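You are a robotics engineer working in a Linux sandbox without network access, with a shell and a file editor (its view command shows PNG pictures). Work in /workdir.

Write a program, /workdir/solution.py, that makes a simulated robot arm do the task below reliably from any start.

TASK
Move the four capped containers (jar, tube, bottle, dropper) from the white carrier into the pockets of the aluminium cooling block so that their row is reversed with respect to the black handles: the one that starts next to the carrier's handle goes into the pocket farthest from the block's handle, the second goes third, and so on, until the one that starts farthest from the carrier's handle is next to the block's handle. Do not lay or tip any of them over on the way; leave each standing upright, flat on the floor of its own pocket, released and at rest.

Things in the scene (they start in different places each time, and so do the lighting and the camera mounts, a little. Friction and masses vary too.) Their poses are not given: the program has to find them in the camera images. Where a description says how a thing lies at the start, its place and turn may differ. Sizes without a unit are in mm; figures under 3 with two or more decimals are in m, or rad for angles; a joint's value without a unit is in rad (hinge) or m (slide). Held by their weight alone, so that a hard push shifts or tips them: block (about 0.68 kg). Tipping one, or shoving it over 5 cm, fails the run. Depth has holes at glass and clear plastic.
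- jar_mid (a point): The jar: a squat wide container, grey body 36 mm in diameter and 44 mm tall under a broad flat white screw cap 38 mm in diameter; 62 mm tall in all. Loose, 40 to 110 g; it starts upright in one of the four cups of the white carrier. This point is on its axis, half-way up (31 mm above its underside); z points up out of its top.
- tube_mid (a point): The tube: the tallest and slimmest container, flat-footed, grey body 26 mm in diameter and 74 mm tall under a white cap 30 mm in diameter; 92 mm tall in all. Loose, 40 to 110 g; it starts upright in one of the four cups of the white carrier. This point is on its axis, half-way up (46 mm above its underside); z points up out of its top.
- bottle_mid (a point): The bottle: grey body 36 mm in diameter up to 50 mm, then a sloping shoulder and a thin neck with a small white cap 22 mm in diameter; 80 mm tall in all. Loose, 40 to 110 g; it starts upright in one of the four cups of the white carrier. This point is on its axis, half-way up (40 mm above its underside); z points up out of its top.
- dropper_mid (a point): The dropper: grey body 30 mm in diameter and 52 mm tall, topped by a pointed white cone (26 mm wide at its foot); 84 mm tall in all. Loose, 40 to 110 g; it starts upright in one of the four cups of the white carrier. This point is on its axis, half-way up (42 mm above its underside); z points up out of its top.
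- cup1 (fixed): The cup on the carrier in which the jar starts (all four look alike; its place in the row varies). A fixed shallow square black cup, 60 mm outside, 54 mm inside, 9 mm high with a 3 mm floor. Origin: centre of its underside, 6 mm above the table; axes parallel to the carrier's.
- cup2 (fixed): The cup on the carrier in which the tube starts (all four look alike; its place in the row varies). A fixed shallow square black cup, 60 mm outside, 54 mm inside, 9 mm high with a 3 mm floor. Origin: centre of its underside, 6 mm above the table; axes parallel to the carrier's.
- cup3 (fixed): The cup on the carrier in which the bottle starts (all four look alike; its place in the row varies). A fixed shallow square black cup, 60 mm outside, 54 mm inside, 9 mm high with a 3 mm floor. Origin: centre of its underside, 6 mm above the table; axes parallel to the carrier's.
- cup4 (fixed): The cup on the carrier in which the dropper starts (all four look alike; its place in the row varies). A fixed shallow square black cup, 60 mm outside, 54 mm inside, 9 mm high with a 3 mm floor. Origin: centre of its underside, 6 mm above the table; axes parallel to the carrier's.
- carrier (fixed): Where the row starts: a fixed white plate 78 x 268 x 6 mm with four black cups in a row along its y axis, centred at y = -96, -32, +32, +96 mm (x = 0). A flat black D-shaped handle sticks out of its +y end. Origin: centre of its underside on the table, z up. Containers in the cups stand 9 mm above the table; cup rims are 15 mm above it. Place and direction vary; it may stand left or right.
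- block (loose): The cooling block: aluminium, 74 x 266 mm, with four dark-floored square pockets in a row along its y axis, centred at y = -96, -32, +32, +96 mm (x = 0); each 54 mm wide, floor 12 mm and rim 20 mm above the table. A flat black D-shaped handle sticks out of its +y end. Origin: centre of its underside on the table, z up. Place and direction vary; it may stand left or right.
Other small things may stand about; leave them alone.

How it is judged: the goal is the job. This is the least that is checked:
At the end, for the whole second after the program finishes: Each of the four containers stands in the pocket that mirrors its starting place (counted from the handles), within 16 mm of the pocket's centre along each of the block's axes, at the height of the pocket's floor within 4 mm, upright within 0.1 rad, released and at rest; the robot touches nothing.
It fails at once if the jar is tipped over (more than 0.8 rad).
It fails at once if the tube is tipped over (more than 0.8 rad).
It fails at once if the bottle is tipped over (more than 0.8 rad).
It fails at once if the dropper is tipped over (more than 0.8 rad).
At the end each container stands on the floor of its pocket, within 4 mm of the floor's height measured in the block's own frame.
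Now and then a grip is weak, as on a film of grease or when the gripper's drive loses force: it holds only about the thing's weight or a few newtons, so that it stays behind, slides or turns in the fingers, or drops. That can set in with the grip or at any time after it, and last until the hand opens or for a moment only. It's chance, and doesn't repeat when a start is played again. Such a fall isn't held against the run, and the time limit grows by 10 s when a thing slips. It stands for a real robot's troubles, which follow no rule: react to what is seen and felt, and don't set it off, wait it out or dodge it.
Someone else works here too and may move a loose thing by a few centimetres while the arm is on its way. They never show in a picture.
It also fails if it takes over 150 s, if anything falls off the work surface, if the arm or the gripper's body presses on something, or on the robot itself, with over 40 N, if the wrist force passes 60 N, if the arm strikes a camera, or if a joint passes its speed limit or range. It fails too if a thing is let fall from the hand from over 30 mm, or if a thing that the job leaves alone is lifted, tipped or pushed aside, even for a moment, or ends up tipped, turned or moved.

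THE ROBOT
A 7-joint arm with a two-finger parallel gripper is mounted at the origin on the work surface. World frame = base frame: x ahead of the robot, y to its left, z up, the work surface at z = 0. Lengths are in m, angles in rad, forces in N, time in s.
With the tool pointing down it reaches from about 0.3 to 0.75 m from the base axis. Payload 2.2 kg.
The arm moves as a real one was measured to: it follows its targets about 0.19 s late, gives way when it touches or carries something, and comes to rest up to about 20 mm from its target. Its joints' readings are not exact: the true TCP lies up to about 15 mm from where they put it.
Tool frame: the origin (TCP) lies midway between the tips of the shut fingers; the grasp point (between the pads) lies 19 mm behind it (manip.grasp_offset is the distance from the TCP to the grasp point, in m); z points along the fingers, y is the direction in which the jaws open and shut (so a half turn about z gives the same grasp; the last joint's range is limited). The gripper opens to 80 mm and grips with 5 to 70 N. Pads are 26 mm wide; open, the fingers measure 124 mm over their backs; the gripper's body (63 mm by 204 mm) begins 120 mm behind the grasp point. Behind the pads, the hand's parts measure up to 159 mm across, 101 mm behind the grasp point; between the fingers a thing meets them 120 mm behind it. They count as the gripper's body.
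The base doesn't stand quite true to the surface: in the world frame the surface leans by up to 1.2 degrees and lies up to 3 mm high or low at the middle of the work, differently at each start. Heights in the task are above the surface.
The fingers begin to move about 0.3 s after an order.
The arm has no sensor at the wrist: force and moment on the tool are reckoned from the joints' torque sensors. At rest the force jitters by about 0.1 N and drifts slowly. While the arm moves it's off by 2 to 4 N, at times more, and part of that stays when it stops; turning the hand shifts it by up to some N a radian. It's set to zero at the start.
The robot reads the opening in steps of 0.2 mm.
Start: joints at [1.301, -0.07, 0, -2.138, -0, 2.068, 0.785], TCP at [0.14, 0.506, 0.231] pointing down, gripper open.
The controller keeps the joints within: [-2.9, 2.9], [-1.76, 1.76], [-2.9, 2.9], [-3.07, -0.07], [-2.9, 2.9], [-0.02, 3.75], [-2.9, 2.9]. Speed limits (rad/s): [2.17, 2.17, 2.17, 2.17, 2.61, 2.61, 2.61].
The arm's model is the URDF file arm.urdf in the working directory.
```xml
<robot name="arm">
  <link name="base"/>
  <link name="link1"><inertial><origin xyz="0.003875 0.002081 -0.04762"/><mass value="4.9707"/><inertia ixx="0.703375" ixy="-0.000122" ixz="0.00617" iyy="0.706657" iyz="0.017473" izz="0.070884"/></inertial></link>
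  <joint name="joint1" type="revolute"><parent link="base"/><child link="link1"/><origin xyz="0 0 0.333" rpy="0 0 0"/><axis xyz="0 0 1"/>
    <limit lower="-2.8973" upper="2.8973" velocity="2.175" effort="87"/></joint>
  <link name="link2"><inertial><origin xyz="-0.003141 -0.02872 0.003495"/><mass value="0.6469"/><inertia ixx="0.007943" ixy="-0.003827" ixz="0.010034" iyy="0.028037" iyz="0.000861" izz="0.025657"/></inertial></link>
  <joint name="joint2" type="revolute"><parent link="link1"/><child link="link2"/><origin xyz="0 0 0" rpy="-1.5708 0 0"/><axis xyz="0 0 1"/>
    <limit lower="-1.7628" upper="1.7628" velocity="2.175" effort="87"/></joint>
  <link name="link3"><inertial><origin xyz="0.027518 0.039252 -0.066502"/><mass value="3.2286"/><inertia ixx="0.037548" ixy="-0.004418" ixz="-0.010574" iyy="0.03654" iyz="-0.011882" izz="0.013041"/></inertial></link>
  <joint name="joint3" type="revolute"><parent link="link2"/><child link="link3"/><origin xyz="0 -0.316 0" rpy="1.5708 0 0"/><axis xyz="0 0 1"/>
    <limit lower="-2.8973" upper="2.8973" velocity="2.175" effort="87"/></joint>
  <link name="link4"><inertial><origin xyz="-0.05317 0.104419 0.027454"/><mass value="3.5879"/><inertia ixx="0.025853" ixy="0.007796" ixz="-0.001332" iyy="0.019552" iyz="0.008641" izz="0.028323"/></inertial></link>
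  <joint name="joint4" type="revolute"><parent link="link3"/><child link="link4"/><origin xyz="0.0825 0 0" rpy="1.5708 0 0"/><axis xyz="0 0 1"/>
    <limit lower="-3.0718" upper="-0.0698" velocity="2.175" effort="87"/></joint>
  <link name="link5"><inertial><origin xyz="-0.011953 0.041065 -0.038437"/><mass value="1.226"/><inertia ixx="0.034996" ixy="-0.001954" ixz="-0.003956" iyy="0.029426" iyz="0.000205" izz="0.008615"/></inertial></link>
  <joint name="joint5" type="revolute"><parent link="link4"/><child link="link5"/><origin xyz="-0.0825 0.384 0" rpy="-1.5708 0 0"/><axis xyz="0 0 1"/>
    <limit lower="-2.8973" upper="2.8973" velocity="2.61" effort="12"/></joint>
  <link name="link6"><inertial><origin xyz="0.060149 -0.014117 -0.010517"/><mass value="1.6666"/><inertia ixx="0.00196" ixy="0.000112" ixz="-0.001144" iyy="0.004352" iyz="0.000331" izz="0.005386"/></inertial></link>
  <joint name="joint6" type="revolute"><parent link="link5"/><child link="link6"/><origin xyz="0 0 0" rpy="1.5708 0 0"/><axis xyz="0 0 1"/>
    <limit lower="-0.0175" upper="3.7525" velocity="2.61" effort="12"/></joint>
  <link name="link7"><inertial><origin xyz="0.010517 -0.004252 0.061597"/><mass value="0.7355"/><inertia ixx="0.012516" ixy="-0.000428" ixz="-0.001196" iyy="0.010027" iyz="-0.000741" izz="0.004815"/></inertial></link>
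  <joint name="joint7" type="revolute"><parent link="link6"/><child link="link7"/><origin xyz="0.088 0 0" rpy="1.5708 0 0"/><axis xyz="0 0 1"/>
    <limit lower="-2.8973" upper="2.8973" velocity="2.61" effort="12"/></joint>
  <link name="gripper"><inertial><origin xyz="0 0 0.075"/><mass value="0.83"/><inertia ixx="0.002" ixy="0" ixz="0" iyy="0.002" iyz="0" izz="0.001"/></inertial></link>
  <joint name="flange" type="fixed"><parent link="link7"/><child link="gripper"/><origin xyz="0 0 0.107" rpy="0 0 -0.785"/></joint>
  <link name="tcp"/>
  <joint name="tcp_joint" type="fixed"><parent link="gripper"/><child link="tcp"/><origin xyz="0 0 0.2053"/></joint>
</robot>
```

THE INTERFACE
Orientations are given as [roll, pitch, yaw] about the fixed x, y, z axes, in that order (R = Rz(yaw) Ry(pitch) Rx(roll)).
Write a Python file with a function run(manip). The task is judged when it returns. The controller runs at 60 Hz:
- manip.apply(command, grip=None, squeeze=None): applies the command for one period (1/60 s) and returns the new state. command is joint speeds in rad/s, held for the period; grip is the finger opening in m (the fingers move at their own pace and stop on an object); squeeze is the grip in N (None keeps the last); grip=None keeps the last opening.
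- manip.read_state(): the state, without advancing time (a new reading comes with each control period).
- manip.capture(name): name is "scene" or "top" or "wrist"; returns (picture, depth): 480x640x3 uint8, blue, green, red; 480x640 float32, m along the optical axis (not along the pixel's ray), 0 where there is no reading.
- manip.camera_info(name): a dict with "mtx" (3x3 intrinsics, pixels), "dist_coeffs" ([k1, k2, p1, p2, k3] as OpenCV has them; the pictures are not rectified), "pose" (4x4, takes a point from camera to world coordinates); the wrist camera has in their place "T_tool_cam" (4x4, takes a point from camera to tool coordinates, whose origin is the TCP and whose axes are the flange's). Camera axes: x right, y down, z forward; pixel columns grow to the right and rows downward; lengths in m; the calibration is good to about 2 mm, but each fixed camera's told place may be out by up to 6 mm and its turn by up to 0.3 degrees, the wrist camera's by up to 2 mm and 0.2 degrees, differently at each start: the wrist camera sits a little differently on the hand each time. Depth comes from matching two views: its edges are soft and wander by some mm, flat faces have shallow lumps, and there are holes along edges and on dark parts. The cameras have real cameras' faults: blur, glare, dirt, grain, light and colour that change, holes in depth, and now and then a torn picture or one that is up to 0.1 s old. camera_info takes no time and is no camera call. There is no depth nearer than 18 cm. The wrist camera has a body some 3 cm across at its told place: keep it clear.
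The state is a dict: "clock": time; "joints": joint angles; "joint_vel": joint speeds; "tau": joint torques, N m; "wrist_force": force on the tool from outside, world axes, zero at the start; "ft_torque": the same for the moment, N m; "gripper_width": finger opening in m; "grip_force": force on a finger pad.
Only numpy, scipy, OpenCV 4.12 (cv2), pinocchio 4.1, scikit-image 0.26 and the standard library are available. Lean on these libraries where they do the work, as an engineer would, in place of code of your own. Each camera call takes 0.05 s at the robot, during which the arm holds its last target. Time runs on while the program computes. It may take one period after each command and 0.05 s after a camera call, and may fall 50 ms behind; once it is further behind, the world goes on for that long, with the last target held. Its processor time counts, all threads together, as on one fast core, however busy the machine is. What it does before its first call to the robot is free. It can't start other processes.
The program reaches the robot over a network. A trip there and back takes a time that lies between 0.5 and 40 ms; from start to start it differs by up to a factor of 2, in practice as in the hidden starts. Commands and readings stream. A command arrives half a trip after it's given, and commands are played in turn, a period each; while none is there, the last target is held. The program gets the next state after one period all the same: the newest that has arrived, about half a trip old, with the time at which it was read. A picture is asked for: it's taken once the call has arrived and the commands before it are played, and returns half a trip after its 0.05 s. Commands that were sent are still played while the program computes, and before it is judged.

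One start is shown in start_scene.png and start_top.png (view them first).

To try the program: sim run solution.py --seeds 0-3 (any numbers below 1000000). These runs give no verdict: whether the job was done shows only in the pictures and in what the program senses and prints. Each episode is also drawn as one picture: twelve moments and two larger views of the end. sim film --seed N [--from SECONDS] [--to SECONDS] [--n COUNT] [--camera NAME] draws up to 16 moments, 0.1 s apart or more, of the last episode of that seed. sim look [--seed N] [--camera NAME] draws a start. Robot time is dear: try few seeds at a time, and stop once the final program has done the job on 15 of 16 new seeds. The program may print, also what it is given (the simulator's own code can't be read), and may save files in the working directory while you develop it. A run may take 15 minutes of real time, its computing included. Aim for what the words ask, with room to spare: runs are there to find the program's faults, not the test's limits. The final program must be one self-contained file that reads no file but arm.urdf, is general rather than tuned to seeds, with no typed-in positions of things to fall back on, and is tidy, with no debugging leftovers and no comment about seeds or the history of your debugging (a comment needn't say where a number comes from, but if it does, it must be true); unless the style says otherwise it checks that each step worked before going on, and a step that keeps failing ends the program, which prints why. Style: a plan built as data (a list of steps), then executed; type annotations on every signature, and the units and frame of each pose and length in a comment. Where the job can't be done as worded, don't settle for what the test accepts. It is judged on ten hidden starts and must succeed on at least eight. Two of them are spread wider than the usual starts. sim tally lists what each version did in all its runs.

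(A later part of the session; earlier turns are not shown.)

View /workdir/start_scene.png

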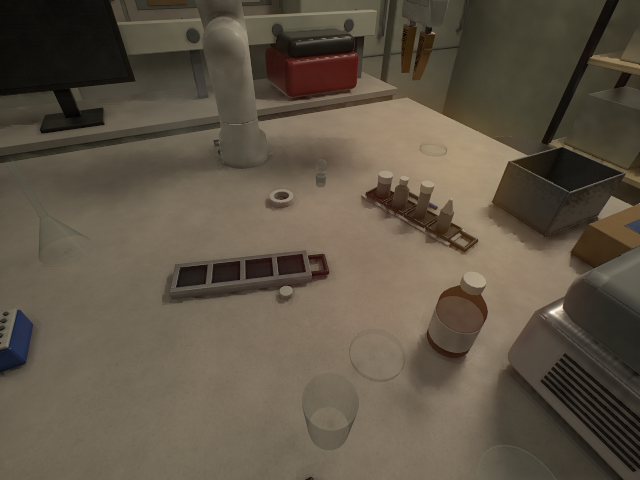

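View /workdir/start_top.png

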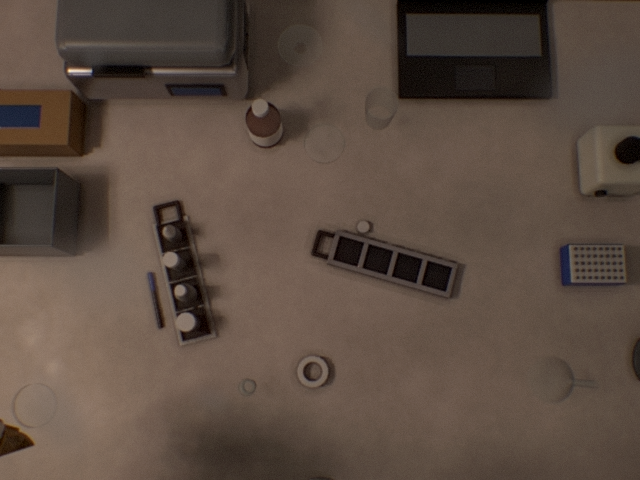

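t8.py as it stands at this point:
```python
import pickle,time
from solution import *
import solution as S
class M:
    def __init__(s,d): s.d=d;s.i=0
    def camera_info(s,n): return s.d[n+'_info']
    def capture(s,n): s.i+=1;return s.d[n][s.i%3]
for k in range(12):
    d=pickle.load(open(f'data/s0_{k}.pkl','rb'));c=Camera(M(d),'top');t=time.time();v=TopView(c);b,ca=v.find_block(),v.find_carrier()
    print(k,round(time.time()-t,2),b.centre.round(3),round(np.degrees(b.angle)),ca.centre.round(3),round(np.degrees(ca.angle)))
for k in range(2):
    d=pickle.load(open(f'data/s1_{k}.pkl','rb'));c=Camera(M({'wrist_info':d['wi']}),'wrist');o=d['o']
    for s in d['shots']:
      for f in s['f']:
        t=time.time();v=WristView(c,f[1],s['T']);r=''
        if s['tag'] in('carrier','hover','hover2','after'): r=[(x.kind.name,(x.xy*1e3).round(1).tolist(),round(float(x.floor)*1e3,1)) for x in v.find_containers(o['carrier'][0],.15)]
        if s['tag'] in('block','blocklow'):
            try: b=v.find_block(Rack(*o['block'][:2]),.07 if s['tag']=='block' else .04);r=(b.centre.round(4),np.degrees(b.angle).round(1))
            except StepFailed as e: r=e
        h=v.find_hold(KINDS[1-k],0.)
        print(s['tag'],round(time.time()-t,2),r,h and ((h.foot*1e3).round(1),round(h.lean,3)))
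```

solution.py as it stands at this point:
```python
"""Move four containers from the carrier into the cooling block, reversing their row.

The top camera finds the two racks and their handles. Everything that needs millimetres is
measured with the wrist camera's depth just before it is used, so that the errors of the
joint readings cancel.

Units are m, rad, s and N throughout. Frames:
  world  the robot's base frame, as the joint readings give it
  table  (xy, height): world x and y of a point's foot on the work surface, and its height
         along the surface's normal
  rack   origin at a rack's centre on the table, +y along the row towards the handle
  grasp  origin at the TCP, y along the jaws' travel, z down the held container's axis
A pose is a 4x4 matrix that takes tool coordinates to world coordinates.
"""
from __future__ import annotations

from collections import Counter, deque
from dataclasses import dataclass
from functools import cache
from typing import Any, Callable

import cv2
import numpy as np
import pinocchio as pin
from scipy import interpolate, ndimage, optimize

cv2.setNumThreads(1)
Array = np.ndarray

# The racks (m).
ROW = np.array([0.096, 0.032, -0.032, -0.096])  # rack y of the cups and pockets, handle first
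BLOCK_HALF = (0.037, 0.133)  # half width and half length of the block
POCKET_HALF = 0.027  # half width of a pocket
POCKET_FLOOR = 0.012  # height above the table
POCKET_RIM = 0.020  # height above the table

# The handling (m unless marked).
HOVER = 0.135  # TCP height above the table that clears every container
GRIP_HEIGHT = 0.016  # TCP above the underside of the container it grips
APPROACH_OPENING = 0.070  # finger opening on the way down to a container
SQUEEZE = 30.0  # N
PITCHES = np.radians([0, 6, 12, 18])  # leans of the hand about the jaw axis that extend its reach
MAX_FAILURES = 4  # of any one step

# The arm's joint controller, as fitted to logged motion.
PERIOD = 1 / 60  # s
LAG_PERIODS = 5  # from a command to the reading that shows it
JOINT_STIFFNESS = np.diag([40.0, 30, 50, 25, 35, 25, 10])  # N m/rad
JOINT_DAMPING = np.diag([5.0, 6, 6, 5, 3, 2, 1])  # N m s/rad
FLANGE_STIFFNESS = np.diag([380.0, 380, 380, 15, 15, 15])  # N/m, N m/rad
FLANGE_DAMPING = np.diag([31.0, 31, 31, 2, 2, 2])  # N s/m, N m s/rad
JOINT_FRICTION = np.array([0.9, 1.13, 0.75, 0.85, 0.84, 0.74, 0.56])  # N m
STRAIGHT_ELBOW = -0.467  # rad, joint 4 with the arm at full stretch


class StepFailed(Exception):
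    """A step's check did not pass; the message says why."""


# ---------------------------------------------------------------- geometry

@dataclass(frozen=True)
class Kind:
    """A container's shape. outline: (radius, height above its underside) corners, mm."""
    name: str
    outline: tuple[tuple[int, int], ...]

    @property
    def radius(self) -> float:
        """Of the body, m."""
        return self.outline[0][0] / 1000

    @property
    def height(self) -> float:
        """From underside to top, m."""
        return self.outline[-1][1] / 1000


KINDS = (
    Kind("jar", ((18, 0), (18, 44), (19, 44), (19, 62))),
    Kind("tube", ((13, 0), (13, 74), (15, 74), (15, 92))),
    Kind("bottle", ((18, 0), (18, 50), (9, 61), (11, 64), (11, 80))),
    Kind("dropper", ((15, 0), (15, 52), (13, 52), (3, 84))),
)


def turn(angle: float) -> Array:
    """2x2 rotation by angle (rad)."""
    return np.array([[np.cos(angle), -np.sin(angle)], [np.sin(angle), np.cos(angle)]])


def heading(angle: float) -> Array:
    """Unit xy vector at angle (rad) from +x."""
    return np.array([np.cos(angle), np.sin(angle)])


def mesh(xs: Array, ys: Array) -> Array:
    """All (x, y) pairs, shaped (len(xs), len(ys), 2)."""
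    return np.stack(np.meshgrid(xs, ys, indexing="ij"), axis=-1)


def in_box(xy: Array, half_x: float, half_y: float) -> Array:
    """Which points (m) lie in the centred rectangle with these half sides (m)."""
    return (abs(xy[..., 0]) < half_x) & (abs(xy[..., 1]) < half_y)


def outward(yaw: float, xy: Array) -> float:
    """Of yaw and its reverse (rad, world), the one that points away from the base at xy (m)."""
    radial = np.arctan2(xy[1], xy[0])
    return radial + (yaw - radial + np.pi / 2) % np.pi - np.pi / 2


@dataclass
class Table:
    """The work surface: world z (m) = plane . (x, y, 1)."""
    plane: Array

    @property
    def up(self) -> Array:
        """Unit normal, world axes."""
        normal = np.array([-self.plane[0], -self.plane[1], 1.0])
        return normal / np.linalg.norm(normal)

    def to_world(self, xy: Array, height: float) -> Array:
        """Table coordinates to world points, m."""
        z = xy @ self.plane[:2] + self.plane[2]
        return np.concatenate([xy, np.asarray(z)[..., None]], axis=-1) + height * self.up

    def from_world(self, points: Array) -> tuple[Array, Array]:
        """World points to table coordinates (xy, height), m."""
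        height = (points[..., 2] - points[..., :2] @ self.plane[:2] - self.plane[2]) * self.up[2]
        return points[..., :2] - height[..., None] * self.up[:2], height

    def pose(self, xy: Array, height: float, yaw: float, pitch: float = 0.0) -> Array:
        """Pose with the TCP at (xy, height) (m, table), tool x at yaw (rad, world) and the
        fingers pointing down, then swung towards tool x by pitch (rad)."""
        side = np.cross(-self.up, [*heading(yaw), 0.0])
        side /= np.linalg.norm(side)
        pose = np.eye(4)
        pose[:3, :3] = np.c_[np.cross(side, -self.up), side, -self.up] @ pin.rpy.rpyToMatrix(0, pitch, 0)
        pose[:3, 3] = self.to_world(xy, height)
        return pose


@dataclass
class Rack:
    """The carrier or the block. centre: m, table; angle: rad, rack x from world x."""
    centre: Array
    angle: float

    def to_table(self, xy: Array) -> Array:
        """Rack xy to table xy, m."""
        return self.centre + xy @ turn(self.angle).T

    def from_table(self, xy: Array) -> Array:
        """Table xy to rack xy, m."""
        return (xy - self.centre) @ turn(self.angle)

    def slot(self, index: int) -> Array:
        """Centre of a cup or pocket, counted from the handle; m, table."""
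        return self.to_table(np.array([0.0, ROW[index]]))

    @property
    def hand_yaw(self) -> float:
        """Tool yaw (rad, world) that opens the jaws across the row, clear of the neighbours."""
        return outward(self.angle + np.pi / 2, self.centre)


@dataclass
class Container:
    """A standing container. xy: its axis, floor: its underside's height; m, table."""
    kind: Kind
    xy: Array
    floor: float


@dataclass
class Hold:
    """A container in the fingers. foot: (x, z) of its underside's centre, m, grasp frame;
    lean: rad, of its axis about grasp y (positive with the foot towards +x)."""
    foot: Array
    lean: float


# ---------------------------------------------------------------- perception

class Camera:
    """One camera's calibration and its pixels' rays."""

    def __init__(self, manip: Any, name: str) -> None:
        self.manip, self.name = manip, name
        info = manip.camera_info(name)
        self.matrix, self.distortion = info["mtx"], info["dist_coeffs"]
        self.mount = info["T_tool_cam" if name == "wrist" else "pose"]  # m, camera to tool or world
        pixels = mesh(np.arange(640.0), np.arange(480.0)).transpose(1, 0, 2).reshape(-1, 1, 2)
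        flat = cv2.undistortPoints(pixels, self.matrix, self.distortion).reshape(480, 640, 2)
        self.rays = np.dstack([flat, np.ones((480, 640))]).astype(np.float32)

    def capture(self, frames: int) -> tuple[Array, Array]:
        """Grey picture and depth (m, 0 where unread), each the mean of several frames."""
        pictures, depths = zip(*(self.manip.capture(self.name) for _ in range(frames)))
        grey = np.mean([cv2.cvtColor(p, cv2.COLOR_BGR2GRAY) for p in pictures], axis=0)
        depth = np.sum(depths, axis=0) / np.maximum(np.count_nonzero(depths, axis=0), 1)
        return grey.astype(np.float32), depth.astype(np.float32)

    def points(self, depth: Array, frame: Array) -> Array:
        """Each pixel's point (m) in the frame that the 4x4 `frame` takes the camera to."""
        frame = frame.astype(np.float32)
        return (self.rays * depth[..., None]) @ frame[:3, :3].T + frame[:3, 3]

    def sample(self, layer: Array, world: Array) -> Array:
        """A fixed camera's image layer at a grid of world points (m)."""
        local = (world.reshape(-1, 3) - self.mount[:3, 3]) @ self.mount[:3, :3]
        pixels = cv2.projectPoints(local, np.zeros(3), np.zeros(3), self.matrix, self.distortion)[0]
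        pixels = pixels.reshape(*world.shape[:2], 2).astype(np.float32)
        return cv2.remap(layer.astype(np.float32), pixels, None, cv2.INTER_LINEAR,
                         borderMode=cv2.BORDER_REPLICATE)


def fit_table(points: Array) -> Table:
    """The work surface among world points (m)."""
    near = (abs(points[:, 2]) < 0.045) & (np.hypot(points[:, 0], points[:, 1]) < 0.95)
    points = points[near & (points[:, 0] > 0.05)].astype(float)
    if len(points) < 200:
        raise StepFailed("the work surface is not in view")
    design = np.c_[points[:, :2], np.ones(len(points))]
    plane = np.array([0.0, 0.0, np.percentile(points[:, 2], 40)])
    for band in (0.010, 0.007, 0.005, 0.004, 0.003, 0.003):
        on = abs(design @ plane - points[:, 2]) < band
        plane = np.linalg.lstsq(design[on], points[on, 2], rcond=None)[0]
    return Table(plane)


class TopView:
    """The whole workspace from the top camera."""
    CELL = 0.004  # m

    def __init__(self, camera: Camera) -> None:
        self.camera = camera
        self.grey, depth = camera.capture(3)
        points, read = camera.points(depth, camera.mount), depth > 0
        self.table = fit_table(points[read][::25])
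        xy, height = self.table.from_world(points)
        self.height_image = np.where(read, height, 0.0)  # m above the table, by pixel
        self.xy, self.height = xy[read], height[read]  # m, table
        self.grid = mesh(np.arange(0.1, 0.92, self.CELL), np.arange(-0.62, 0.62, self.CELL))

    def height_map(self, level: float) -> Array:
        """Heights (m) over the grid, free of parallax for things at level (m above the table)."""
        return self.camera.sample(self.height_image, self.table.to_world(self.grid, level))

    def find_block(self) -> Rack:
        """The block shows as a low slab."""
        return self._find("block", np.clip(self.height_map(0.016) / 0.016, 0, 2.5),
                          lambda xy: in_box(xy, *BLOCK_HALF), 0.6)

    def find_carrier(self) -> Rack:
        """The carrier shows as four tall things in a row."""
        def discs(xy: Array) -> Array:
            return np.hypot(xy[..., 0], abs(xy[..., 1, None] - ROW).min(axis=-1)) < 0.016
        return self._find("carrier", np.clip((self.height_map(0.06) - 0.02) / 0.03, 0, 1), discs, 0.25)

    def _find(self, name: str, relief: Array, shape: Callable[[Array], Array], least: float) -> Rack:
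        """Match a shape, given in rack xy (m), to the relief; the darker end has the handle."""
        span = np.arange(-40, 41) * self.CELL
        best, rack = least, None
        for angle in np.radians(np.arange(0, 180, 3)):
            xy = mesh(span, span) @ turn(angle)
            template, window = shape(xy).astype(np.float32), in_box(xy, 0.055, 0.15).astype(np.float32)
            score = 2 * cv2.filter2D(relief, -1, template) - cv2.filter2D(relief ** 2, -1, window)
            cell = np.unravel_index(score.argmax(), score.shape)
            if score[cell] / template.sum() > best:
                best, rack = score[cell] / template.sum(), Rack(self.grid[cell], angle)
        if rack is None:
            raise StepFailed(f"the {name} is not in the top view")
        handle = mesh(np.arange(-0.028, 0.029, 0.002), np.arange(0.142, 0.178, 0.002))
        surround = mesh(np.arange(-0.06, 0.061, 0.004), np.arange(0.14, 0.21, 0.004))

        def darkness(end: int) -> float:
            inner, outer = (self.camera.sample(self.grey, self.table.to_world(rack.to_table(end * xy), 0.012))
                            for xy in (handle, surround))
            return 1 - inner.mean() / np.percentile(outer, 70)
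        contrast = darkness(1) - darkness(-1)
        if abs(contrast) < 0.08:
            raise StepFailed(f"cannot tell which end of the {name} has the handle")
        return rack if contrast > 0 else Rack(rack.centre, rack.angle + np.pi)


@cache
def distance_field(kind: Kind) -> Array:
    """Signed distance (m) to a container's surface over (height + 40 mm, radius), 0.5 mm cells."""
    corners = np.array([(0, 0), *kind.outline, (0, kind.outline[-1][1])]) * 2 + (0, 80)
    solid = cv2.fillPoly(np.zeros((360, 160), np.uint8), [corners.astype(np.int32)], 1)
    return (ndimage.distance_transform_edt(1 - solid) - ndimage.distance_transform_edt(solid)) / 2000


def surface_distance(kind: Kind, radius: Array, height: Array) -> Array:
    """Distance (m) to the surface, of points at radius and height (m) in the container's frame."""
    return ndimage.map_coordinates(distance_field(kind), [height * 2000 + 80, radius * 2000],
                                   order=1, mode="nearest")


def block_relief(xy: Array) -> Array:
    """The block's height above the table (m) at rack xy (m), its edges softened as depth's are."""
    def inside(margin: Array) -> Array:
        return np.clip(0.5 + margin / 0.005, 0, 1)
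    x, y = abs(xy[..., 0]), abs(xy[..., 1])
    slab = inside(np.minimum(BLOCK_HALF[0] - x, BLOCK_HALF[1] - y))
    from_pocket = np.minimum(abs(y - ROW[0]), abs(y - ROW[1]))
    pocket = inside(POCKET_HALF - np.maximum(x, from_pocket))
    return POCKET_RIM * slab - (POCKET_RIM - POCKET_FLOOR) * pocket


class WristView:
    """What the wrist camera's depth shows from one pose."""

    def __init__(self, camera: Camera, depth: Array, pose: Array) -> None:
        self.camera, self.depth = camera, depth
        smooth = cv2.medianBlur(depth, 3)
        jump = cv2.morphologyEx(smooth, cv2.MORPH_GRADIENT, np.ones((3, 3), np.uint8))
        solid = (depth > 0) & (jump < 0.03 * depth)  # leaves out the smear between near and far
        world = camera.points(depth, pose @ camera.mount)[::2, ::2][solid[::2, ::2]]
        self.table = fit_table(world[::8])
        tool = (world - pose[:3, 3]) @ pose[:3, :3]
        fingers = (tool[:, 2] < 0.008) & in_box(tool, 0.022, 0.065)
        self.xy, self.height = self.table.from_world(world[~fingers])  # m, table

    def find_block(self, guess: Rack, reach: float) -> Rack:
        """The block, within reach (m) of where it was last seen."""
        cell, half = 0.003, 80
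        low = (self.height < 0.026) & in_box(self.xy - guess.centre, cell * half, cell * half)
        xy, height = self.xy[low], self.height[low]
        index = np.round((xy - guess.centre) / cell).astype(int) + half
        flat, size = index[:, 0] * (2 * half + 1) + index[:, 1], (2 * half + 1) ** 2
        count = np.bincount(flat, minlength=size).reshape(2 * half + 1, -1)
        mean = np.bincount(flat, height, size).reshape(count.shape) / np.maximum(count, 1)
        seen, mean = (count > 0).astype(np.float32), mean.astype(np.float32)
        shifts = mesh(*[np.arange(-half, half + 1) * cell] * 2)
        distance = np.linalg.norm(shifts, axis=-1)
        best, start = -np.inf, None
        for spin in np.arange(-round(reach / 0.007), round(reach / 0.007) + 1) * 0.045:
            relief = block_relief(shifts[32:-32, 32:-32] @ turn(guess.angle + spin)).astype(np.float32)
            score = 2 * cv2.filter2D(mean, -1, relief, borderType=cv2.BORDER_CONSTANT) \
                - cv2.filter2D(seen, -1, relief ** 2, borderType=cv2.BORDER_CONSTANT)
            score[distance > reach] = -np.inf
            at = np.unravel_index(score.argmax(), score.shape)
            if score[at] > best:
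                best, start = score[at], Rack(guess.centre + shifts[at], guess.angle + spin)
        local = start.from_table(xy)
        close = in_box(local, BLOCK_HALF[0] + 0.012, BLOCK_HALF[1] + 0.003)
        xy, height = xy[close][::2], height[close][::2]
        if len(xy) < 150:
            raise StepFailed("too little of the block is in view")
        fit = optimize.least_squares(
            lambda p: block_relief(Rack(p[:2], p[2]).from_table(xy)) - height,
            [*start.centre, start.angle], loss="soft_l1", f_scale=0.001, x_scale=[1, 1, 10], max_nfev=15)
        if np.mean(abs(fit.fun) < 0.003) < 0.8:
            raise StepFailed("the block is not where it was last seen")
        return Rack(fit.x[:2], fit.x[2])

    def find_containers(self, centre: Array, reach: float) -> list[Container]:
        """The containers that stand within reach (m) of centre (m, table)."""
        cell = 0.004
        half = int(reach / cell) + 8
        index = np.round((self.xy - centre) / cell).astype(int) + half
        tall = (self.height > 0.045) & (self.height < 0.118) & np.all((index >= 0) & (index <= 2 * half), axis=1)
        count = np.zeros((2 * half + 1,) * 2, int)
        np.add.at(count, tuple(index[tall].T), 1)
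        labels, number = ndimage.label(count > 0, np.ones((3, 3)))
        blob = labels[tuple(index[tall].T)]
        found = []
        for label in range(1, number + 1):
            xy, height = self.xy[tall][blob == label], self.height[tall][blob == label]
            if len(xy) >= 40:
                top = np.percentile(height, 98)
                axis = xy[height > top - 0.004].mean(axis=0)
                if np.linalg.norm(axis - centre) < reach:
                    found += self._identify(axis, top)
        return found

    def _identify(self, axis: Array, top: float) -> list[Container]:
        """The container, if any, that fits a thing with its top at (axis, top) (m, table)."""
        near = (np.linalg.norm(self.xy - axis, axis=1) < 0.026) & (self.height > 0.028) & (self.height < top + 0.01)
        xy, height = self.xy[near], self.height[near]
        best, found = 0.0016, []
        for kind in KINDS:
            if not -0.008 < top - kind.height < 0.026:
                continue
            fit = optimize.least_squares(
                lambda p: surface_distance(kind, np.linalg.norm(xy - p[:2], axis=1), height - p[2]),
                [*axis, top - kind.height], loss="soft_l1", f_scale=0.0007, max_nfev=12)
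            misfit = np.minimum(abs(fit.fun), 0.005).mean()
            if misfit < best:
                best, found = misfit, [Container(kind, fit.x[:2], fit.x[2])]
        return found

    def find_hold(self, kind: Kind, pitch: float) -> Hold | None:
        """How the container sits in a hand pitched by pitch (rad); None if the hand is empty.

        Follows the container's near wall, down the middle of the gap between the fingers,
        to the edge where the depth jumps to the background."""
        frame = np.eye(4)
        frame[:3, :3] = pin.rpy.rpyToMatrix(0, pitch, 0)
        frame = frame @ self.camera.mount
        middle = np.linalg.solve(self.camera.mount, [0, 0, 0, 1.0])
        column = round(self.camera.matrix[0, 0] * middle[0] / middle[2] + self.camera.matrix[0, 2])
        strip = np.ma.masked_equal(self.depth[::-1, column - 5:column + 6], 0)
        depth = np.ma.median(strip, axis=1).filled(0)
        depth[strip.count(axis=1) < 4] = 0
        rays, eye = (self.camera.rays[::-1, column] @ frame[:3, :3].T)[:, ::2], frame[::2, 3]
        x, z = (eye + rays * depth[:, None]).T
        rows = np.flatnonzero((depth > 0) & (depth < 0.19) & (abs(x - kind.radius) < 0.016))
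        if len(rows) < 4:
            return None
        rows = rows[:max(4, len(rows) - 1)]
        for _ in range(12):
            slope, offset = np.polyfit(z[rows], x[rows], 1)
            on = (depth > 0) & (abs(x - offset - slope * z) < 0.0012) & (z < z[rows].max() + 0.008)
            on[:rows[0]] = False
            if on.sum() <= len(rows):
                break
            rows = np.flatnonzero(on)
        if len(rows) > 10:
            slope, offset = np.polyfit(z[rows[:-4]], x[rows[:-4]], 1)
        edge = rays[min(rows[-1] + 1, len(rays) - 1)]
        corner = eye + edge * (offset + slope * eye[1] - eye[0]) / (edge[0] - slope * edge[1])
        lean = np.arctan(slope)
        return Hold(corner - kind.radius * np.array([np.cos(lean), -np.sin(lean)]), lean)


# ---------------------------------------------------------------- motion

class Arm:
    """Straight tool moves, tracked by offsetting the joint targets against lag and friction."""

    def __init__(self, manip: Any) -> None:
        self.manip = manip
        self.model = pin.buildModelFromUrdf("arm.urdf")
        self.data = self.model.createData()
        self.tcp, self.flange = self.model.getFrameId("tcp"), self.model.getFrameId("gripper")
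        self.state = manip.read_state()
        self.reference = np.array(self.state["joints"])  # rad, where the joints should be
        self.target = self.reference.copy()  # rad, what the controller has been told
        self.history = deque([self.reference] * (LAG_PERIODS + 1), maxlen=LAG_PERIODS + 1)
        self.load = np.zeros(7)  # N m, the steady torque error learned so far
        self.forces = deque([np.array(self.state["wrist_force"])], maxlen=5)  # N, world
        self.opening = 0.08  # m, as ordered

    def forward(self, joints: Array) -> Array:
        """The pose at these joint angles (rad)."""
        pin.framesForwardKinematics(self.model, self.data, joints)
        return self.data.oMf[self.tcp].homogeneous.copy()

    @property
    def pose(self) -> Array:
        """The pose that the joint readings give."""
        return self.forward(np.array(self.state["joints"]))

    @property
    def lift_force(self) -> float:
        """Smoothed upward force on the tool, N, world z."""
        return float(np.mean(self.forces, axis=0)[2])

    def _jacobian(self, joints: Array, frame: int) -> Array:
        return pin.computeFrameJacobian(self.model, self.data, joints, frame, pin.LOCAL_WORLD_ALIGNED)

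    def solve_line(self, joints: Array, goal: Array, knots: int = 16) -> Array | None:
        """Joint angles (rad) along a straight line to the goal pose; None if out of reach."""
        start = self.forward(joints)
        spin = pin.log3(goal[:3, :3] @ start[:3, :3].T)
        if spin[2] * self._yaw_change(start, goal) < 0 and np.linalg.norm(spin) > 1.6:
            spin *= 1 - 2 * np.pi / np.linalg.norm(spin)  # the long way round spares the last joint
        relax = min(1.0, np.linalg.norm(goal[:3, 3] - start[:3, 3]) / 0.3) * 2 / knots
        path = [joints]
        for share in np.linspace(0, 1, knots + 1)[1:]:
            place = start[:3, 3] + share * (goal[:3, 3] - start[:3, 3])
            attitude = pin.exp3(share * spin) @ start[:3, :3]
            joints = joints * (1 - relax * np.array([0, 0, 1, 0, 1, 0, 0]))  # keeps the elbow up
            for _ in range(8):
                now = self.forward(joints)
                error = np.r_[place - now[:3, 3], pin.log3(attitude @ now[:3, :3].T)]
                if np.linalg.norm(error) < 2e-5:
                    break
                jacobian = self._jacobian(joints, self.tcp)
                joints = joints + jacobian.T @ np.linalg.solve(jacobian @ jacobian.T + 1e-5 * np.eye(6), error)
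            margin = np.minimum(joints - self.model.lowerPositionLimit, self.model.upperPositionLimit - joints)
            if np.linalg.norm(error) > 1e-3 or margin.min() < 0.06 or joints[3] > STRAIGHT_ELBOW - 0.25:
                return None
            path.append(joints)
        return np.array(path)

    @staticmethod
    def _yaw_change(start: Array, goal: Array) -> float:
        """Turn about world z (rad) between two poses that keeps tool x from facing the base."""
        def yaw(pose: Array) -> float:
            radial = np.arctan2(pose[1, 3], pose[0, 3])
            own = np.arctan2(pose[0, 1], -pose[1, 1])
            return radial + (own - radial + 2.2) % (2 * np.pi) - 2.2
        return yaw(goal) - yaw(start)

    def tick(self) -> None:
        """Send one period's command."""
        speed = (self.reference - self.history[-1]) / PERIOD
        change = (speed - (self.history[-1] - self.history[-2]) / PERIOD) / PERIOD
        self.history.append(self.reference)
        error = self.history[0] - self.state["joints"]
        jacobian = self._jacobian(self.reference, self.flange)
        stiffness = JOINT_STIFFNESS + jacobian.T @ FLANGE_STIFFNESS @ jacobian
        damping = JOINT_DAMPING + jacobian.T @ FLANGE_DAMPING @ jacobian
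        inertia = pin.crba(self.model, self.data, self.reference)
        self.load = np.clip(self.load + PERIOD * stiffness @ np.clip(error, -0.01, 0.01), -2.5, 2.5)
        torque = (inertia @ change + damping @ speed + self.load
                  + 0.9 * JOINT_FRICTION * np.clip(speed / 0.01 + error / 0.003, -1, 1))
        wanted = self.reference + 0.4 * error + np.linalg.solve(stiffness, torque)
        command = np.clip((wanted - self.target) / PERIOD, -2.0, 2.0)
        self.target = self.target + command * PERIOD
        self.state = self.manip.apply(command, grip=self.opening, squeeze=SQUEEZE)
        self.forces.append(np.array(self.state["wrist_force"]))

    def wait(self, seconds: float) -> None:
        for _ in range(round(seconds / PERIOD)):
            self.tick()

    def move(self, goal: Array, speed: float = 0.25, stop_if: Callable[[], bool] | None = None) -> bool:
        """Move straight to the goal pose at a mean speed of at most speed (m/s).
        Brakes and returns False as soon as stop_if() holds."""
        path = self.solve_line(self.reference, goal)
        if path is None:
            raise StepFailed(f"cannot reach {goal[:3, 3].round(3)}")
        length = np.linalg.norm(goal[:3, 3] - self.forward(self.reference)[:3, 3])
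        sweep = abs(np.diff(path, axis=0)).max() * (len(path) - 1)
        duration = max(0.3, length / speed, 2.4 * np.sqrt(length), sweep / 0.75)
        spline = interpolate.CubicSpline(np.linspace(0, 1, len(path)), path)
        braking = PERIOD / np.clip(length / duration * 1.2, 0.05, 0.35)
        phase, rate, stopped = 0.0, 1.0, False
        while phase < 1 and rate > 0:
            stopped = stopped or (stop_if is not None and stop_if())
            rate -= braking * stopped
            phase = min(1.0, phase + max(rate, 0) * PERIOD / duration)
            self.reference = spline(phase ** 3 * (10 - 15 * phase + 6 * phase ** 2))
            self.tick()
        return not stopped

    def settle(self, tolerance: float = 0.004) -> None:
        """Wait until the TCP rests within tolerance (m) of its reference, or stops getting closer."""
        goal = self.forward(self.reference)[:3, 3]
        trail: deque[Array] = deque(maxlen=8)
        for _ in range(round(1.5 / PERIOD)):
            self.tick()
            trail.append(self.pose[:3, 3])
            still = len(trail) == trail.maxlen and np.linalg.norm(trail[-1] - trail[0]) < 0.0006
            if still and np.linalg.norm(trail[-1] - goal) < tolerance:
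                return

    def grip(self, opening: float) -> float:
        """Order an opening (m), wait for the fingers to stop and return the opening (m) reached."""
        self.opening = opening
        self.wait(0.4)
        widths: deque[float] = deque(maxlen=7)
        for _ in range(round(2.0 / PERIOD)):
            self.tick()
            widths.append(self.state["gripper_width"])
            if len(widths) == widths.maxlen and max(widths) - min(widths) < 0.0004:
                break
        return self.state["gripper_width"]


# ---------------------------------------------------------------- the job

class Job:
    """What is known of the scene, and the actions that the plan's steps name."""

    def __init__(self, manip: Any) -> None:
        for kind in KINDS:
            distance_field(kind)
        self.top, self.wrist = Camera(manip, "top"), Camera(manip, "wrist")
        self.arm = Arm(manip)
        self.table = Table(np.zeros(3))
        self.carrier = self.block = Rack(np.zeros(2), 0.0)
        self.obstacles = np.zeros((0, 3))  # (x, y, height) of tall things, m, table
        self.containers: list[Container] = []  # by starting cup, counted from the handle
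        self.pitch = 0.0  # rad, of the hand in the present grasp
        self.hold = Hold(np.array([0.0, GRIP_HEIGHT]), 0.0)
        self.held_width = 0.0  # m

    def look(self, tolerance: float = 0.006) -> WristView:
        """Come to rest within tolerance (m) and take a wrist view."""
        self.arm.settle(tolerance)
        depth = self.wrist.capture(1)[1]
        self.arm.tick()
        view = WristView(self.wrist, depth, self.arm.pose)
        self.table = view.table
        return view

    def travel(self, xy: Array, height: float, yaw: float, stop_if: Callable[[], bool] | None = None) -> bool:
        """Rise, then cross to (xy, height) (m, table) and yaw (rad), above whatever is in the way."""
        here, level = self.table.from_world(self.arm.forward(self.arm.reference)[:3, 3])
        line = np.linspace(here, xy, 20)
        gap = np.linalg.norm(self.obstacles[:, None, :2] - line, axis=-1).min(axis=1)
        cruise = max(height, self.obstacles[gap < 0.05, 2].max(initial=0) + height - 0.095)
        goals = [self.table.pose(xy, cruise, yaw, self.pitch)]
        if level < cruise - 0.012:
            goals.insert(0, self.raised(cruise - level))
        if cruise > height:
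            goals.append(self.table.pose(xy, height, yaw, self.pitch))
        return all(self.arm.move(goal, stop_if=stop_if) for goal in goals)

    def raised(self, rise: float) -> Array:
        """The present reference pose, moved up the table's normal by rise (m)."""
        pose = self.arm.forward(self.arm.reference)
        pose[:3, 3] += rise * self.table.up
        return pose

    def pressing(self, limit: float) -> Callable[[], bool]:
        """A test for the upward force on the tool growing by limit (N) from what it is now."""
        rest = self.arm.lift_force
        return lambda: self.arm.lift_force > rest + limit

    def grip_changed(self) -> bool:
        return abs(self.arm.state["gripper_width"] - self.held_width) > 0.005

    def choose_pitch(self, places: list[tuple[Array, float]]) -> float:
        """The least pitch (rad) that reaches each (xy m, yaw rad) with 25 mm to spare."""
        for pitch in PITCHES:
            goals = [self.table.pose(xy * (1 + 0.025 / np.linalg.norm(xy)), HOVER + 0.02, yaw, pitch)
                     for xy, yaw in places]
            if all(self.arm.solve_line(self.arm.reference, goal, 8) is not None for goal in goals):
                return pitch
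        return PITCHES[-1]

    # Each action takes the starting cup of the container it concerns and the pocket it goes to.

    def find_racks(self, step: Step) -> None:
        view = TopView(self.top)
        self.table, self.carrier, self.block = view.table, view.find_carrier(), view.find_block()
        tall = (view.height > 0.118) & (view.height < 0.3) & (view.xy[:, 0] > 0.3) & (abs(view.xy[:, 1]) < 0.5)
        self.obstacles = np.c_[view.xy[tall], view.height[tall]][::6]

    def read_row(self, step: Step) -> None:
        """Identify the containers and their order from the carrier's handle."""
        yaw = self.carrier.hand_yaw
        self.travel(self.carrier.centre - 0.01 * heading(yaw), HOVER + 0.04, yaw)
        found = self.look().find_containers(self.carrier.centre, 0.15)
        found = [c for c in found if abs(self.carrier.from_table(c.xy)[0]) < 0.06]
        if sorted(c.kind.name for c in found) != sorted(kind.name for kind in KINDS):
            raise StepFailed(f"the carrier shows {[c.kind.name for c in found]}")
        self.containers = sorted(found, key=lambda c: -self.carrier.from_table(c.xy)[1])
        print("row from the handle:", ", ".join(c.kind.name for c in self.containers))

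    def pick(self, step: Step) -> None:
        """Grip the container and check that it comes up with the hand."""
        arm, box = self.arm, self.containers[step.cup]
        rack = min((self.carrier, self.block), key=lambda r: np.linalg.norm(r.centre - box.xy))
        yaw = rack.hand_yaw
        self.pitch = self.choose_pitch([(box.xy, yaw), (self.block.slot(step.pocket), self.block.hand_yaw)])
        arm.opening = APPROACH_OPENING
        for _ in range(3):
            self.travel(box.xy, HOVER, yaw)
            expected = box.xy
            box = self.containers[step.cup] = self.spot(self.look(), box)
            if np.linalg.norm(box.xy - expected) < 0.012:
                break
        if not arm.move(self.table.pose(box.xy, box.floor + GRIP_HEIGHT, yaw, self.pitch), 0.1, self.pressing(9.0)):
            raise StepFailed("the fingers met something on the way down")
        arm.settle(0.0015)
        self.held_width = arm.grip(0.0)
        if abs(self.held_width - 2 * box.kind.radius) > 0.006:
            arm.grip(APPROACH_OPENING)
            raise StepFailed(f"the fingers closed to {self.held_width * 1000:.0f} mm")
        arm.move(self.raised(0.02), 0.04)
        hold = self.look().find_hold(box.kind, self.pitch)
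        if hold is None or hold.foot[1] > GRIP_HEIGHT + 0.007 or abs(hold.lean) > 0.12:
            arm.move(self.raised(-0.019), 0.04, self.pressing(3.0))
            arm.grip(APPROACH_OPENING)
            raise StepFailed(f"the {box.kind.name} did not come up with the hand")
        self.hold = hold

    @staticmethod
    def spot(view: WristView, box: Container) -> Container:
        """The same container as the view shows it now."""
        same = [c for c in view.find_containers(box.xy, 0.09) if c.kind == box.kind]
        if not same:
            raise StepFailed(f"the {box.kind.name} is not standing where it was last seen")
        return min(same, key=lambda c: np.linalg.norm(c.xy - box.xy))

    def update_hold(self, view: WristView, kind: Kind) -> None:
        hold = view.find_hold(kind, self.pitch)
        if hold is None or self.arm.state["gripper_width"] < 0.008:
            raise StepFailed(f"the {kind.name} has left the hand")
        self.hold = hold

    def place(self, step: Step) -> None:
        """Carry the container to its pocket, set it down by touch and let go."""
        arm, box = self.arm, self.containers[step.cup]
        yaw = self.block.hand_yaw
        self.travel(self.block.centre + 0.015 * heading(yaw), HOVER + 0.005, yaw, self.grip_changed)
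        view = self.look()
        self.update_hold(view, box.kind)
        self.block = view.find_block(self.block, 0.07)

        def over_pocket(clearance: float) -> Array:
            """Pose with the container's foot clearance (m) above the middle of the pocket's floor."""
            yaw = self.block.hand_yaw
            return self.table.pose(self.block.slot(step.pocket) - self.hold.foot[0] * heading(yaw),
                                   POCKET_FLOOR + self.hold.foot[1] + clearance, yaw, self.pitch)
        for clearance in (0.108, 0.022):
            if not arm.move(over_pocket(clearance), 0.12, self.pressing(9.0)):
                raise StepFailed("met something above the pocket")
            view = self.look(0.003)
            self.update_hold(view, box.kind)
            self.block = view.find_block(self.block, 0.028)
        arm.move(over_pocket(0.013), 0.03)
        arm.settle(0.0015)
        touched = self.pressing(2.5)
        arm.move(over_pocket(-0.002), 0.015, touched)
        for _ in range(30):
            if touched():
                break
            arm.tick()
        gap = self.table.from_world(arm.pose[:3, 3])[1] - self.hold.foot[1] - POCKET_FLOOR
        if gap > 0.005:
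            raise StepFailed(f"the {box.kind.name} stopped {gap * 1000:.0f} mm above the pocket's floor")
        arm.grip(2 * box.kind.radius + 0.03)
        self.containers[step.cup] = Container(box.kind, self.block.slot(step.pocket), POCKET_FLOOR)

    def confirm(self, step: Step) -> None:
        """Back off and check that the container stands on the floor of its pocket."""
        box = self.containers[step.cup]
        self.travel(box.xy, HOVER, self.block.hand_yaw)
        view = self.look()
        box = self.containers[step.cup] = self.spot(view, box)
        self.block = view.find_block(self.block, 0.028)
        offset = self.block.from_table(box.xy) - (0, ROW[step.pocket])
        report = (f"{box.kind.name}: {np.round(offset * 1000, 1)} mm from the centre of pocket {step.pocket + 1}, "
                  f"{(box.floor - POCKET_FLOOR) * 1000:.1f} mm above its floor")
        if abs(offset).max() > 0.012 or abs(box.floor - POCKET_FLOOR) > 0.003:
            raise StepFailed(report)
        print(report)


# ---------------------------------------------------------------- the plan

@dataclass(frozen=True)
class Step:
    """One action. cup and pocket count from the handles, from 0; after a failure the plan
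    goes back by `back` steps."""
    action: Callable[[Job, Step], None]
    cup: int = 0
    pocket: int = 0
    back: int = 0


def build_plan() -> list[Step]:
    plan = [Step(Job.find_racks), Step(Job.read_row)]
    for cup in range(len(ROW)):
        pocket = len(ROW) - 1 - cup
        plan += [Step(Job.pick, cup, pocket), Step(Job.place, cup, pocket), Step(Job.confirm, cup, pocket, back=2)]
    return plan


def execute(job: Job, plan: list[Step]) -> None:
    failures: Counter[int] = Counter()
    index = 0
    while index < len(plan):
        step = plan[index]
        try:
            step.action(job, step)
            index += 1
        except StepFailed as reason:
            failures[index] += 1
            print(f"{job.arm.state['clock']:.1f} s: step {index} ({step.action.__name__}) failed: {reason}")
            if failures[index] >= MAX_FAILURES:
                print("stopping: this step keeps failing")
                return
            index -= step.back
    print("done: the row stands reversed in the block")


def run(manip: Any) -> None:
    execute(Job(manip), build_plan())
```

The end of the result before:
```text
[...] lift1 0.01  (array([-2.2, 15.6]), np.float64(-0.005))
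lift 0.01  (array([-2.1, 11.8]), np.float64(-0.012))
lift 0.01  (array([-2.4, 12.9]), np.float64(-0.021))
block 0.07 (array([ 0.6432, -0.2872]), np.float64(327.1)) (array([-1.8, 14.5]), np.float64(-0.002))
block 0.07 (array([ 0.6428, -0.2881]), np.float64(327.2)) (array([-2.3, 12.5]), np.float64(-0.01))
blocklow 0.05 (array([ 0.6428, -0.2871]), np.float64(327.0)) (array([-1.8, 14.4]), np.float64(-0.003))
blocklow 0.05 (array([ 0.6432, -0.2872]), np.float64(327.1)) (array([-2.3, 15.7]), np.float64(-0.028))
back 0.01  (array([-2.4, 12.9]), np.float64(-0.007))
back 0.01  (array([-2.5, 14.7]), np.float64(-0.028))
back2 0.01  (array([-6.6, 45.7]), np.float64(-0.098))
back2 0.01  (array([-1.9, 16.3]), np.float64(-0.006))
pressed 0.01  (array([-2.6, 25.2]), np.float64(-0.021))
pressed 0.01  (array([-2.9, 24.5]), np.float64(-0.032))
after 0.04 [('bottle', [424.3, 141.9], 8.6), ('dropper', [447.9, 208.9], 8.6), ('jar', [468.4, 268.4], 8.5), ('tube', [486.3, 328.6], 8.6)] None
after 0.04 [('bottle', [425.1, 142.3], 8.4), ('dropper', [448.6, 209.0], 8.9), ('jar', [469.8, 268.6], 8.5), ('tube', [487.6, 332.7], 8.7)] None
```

```bash
cd /workdir; cat > edit1.py <<'E'
import re
s=open('solution.py').read()
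a=s.index('    def find_hold(');b=s.index('# ---------------------------------------------------------------- motion')
s=s[:a]+'''    def find_hold(self, kind: Kind, pitch: float, before: Hold) -> Hold | None:
        """How the container sits in a hand pitched by pitch (rad); None if the hand is empty.

        Reads the image column that runs between the fingers, from back to front. There the
        container is too close to have a depth, except for the lower part of its near wall."""
        frame = np.eye(4)
        frame[:3, :3] = pin.rpy.rpyToMatrix(0, pitch, 0)
        frame = frame @ self.camera.mount
        tcp = self.camera.matrix @ np.linalg.solve(self.camera.mount, [0, 0, 0, 1.0])[:3]
        column, tcp_row = round(tcp[0] / tcp[2]), 479 - round(tcp[1] / tcp[2])
        strip = np.ma.masked_equal(self.depth[::-1, column - 5:column + 6], 0)
        depth = np.where(strip.count(axis=1) > 4, np.ma.median(strip, axis=1).filled(0), 0)
        rays, eye = (self.camera.rays[::-1, column] @ frame[:3, :3].T)[:, ::2], frame[::2, 3]
        seen = eye + rays * depth[:, None]  # (x, z), m, grasp frame
        bearing = np.arctan2(rays[:, 0], rays[:, 1])

        inside = tcp_row - 8
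        if depth[inside] > 0.215:
            return None
        first = inside + np.argmax(depth[inside:] > 0)
        ahead = np.arange(first, first + 70)
        wall_depth = (np.median(seen[first:first + 5, 0]) - eye[0]) / np.minimum(rays[ahead, 0], -1e-3)
        background = np.percentile(depth[ahead], 90)
        front = ahead[np.argmax(depth[ahead] > (np.minimum(wall_depth, background) + background) / 2 - 0.002)]
        wall = seen[first:front - 6:3][depth[first:front - 6:3] > 0]
        behind = np.flatnonzero(depth[:inside] > 0.215)
        rear = behind[-1] if len(behind) and (depth[behind[-1] + 5:inside] < 0.2).all() else None
        corners = np.array([(side * r, -h) for r, h in kind.outline for side in (1, -1)]) / 1000

        def misfit(p: Array) -> Array:
            outline = p[:2] + corners @ turn(p[2]) - eye
            edges = np.arctan2(outline[:, 0], outline[:, 1])
            return np.r_[(edges.max() - bearing[front]) / 0.003,
                         [] if rear is None else (edges.min() - bearing[rear]) / 0.005,
                         ((wall - p[:2]) @ turn(p[2])[0] - kind.radius) / 0.001,
                         (p - [*before.foot, before.lean]) / (0.006, 0.03, 0.1)]
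        fit = optimize.least_squares(misfit, [*before.foot, before.lean], loss="soft_l1", x_scale=[1, 1, 20])
        return Hold(fit.x[:2], fit.x[2])


'''+s[b:]
s=s.replace('''            fit = optimize.least_squares(
                lambda p: surface_distance(kind, np.linalg.norm(xy - p[:2], axis=1), height - p[2]),
                [*axis, top - kind.height], loss="soft_l1", f_scale=0.0007, max_nfev=12)
            misfit = np.minimum(abs(fit.fun), 0.005).mean()
''','''            fit = optimize.least_squares(  # a flat top alone leaves xy free, so its middle counts too
                lambda p: np.r_[surface_distance(kind, np.linalg.norm(xy - p[:2], axis=1), height - p[2]),
                                np.tile(p[:2] - axis, len(xy) // 15)],
                [*axis, top - kind.height], loss="soft_l1", f_scale=0.0007, max_nfev=12)
            misfit = np.minimum(abs(fit.fun[:len(xy)]), 0.005).mean()
''')
s=s.replace("[0, 6, 12, 18]","[0, 4, 8]")
s=s.replace("self.look().find_hold(box.kind, self.pitch)","self.look().find_hold(box.kind, self.pitch, Hold(np.array([0.0, GRIP_HEIGHT]), 0.0))")
s=s.replace("view.find_hold(kind, self.pitch)","view.find_hold(kind, self.pitch, self.hold)")
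open('solution.py','w').write(s)
t=open('t8.py').read().replace("KINDS[1-k],0.)","KINDS[1-k],0.,Hold(np.array([0,.016]),0.))").replace("range(12)","range(0)")
open('t8.py','w').write(t)
E
python3 edit1.py; python3 t8.py
```

```text
carrier 0.06 [('jar', [458.5, -37.5], 8.5), ('bottle', [468.1, -95.1], 8.3), ('tube', [473.6, -160.8], 8.5), ('dropper', [477.9, -223.5], 7.9)] None
carrier 0.05 [('jar', [458.5, -37.4], 8.6), ('bottle', [468.1, -95.1], 8.4), ('tube', [473.6, -160.8], 8.6), ('dropper', [477.8, -223.3], 8.0)] None
hover 0.05 [('jar', [458.2, -36.3], 8.4), ('bottle', [467.7, -94.2], 8.5), ('tube', [473.6, -158.3], 8.6), ('dropper', [477.9, -222.3], 8.4)] None
hover 0.05 [('jar', [458.2, -36.3], 8.6), ('bottle', [468.0, -94.2], 8.4), ('tube', [473.1, -158.5], 8.7), ('dropper', [478.0, -222.2], 8.7)] None
hover2 0.05 [('jar', [457.9, -36.9], 8.6), ('bottle', [467.3, -94.1], 8.6), ('tube', [473.0, -158.9], 8.7), ('dropper', [477.5, -223.0], 7.8)] None
hover2 0.05 [('jar', [457.9, -36.4], 8.5), ('bottle', [467.4, -94.1], 8.5), ('tube', [473.3, -158.3], 8.7), ('dropper', [477.6, -222.7], 7.9)] None
down 0.01  (array([-5.3, 12.4]), np.float64(0.001))
down 0.01  (array([-5.7, 18.1]), np.float64(0.01))
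closed 0.01  (array([-6.7, 14.8]), np.float64(-0.008))
closed 0.01  (array([-6.1, 16.2]), np.float64(0.003))
lift1 0.01  (array([-6.1, 19.2]), np.float64(0.005))
lift1 0.01  (array([-6.6, 22.1]), np.float64(-0.005))
lift 0.01  (array([-6.4, 21.3]), np.float64(-0.001))
lift 0.01  (array([-5.9, 21.9]), np.float64(0.013))
block 0.07 (array([0.4671, 0.26  ]), np.float64(82.5)) (array([-6.3, 20.7]), np.float64(-0.002))
block 0.07 (array([0.4671, 0.2598]), np.float64(82.5)) (array([-6. , 21.7]), np.float64(0.007))
blocklow 0.05 (array([0.4665, 0.2612]), np.float64(82.5)) (array([-6. , 21.9]), np.float64(0.006))
blocklow 0.05 (array([0.4665, 0.2614]), np.float64(82.6)) (array([-6.5, 21.8]), np.float64(-0.002))
back 0.01  (array([-6.1, 21.7]), np.float64(0.006))
back 0.01  (array([-6.2, 21.2]), np.float64(0.001))
back2 0.01  (array([-5.6, 19.6]), np.float64(0.025))
back2 0.01  (array([-6.2, 20.9]), np.float64(0.005))
pressed 0.01  (array([-5.9, 15.7]), np.float64(0.011))
pressed 0.01  (array([-5.8, 18.5]), np.float64(0.022))
after 0.05 [('jar', [458.2, -36.3], 8.6), ('tube', [466.3, -155.6], 8.6), ('bottle', [467.4, -93.8], 8.4), ('dropper', [477.6, -222.6], 8.1)] None
after 0.05 [('jar', [457.9, -36.2], 8.7), ('tube', [466.6, -155.4], 8.6), ('bottle', [467.5, -93.9], 8.4), ('dropper', [477.9, -222.6], 8.2)] None
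carrier 0.05 [('bottle', [425.6, 141.8], 8.5), ('dropper', [449.4, 209.2], 7.9), ('jar', [469.3, 269.3], 8.4), ('tube', [490.0, 330.2], 8.6)] None
carrier 0.04 [('bottle', [425.7, 141.7], 8.3), ('dropper', [449.6, 209.0], 8.3), ('jar', [469.1, 268.7], 8.4), ('tube', [490.2, 330.1], 8.6)] None
hover 0.05 [('bottle', [427.4, 143.5], 6.2), ('dropper', [449.7, 209.5], 8.0), ('jar', [469.7, 268.7], 8.5), ('tube', [490.3, 331.1], 8.6)] None
hover 0.05 [('bottle', [425.9, 143.2], 7.8), ('dropper', [449.5, 210.2], 7.5), ('jar', [469.6, 269.5], 8.5), ('tube', [490.1, 331.7], 8.6)] None
hover2 0.05 [('bottle', [425.2, 143.3], 8.4), ('dropper', [448.4, 210.3], 8.2), ('jar', [468.3, 269.3], 8.5), ('tube', [488.9, 331.5], 8.7)] None
hover2 0.05 [('bottle', [425.8, 143.2], 8.3), ('dropper', [449.1, 209.5], 9.3), ('jar', [468.7, 269.4], 8.5), ('tube', [489.8, 331.5], 8.6)] None
down 0.01  (array([-1.6,  7.5]), np.float64(0.003))
down 0.01  (array([-1.8,  9.6]), np.float64(0.005))
closed 0.01  (array([-1.4,  8.6]), np.float64(0.015))
closed 0.01  (array([-1.9,  8.2]), np.float64(-0.004))
lift1 0.01  (array([-1.7, 15.8]), np.float64(-0.006))
lift1 0.01  (array([-2.1, 17.1]), np.float64(-0.002))
lift 0.01  (array([-2.1, 18.8]), np.float64(-0.009))
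lift 0.01  (array([-1.8, 20.3]), np.float64(0.012))
block 0.07 (array([ 0.6432, -0.2872]), np.float64(327.1)) (array([-1.1, 20.2]), np.float64(0.027))
block 0.07 (array([ 0.6428, -0.2881]), np.float64(327.2)) (array([-2.2, 19.1]), np.float64(-0.007))
blocklow 0.05 (array([ 0.6428, -0.2871]), np.float64(327.0)) (array([-2. , 18.5]), np.float64(-0.01))
blocklow 0.05 (array([ 0.6432, -0.2872]), np.float64(327.1)) (array([-2.3, 19.3]), np.float64(-0.023))
back 0.01  (array([-2.5, 20. ]), np.float64(-0.008))
back 0.01  (array([-1.9, 19.6]), np.float64(0.003))
back2 0.01  (array([-2. , 14.6]), np.float64(-0.023))
back2 0.01  (array([-1.7, 15.7]), np.float64(0.003))
pressed 0.01  (array([-1.8,  9.7]), np.float64(0.003))
pressed 0.01  (array([-1.7,  9.6]), np.float64(0.005))
after 0.05 [('bottle', [424.6, 142.0], 8.6), ('dropper', [448.2, 209.2], 7.7), ('jar', [468.5, 268.8], 8.5), ('tube', [488.6, 330.2], 8.6)] None
after 0.05 [('bottle', [425.3, 142.4], 8.3), ('dropper', [448.7, 209.1], 8.9), ('jar', [468.7, 269.5], 8.5), ('tube', [489.5, 330.6], 8.6)] None
```

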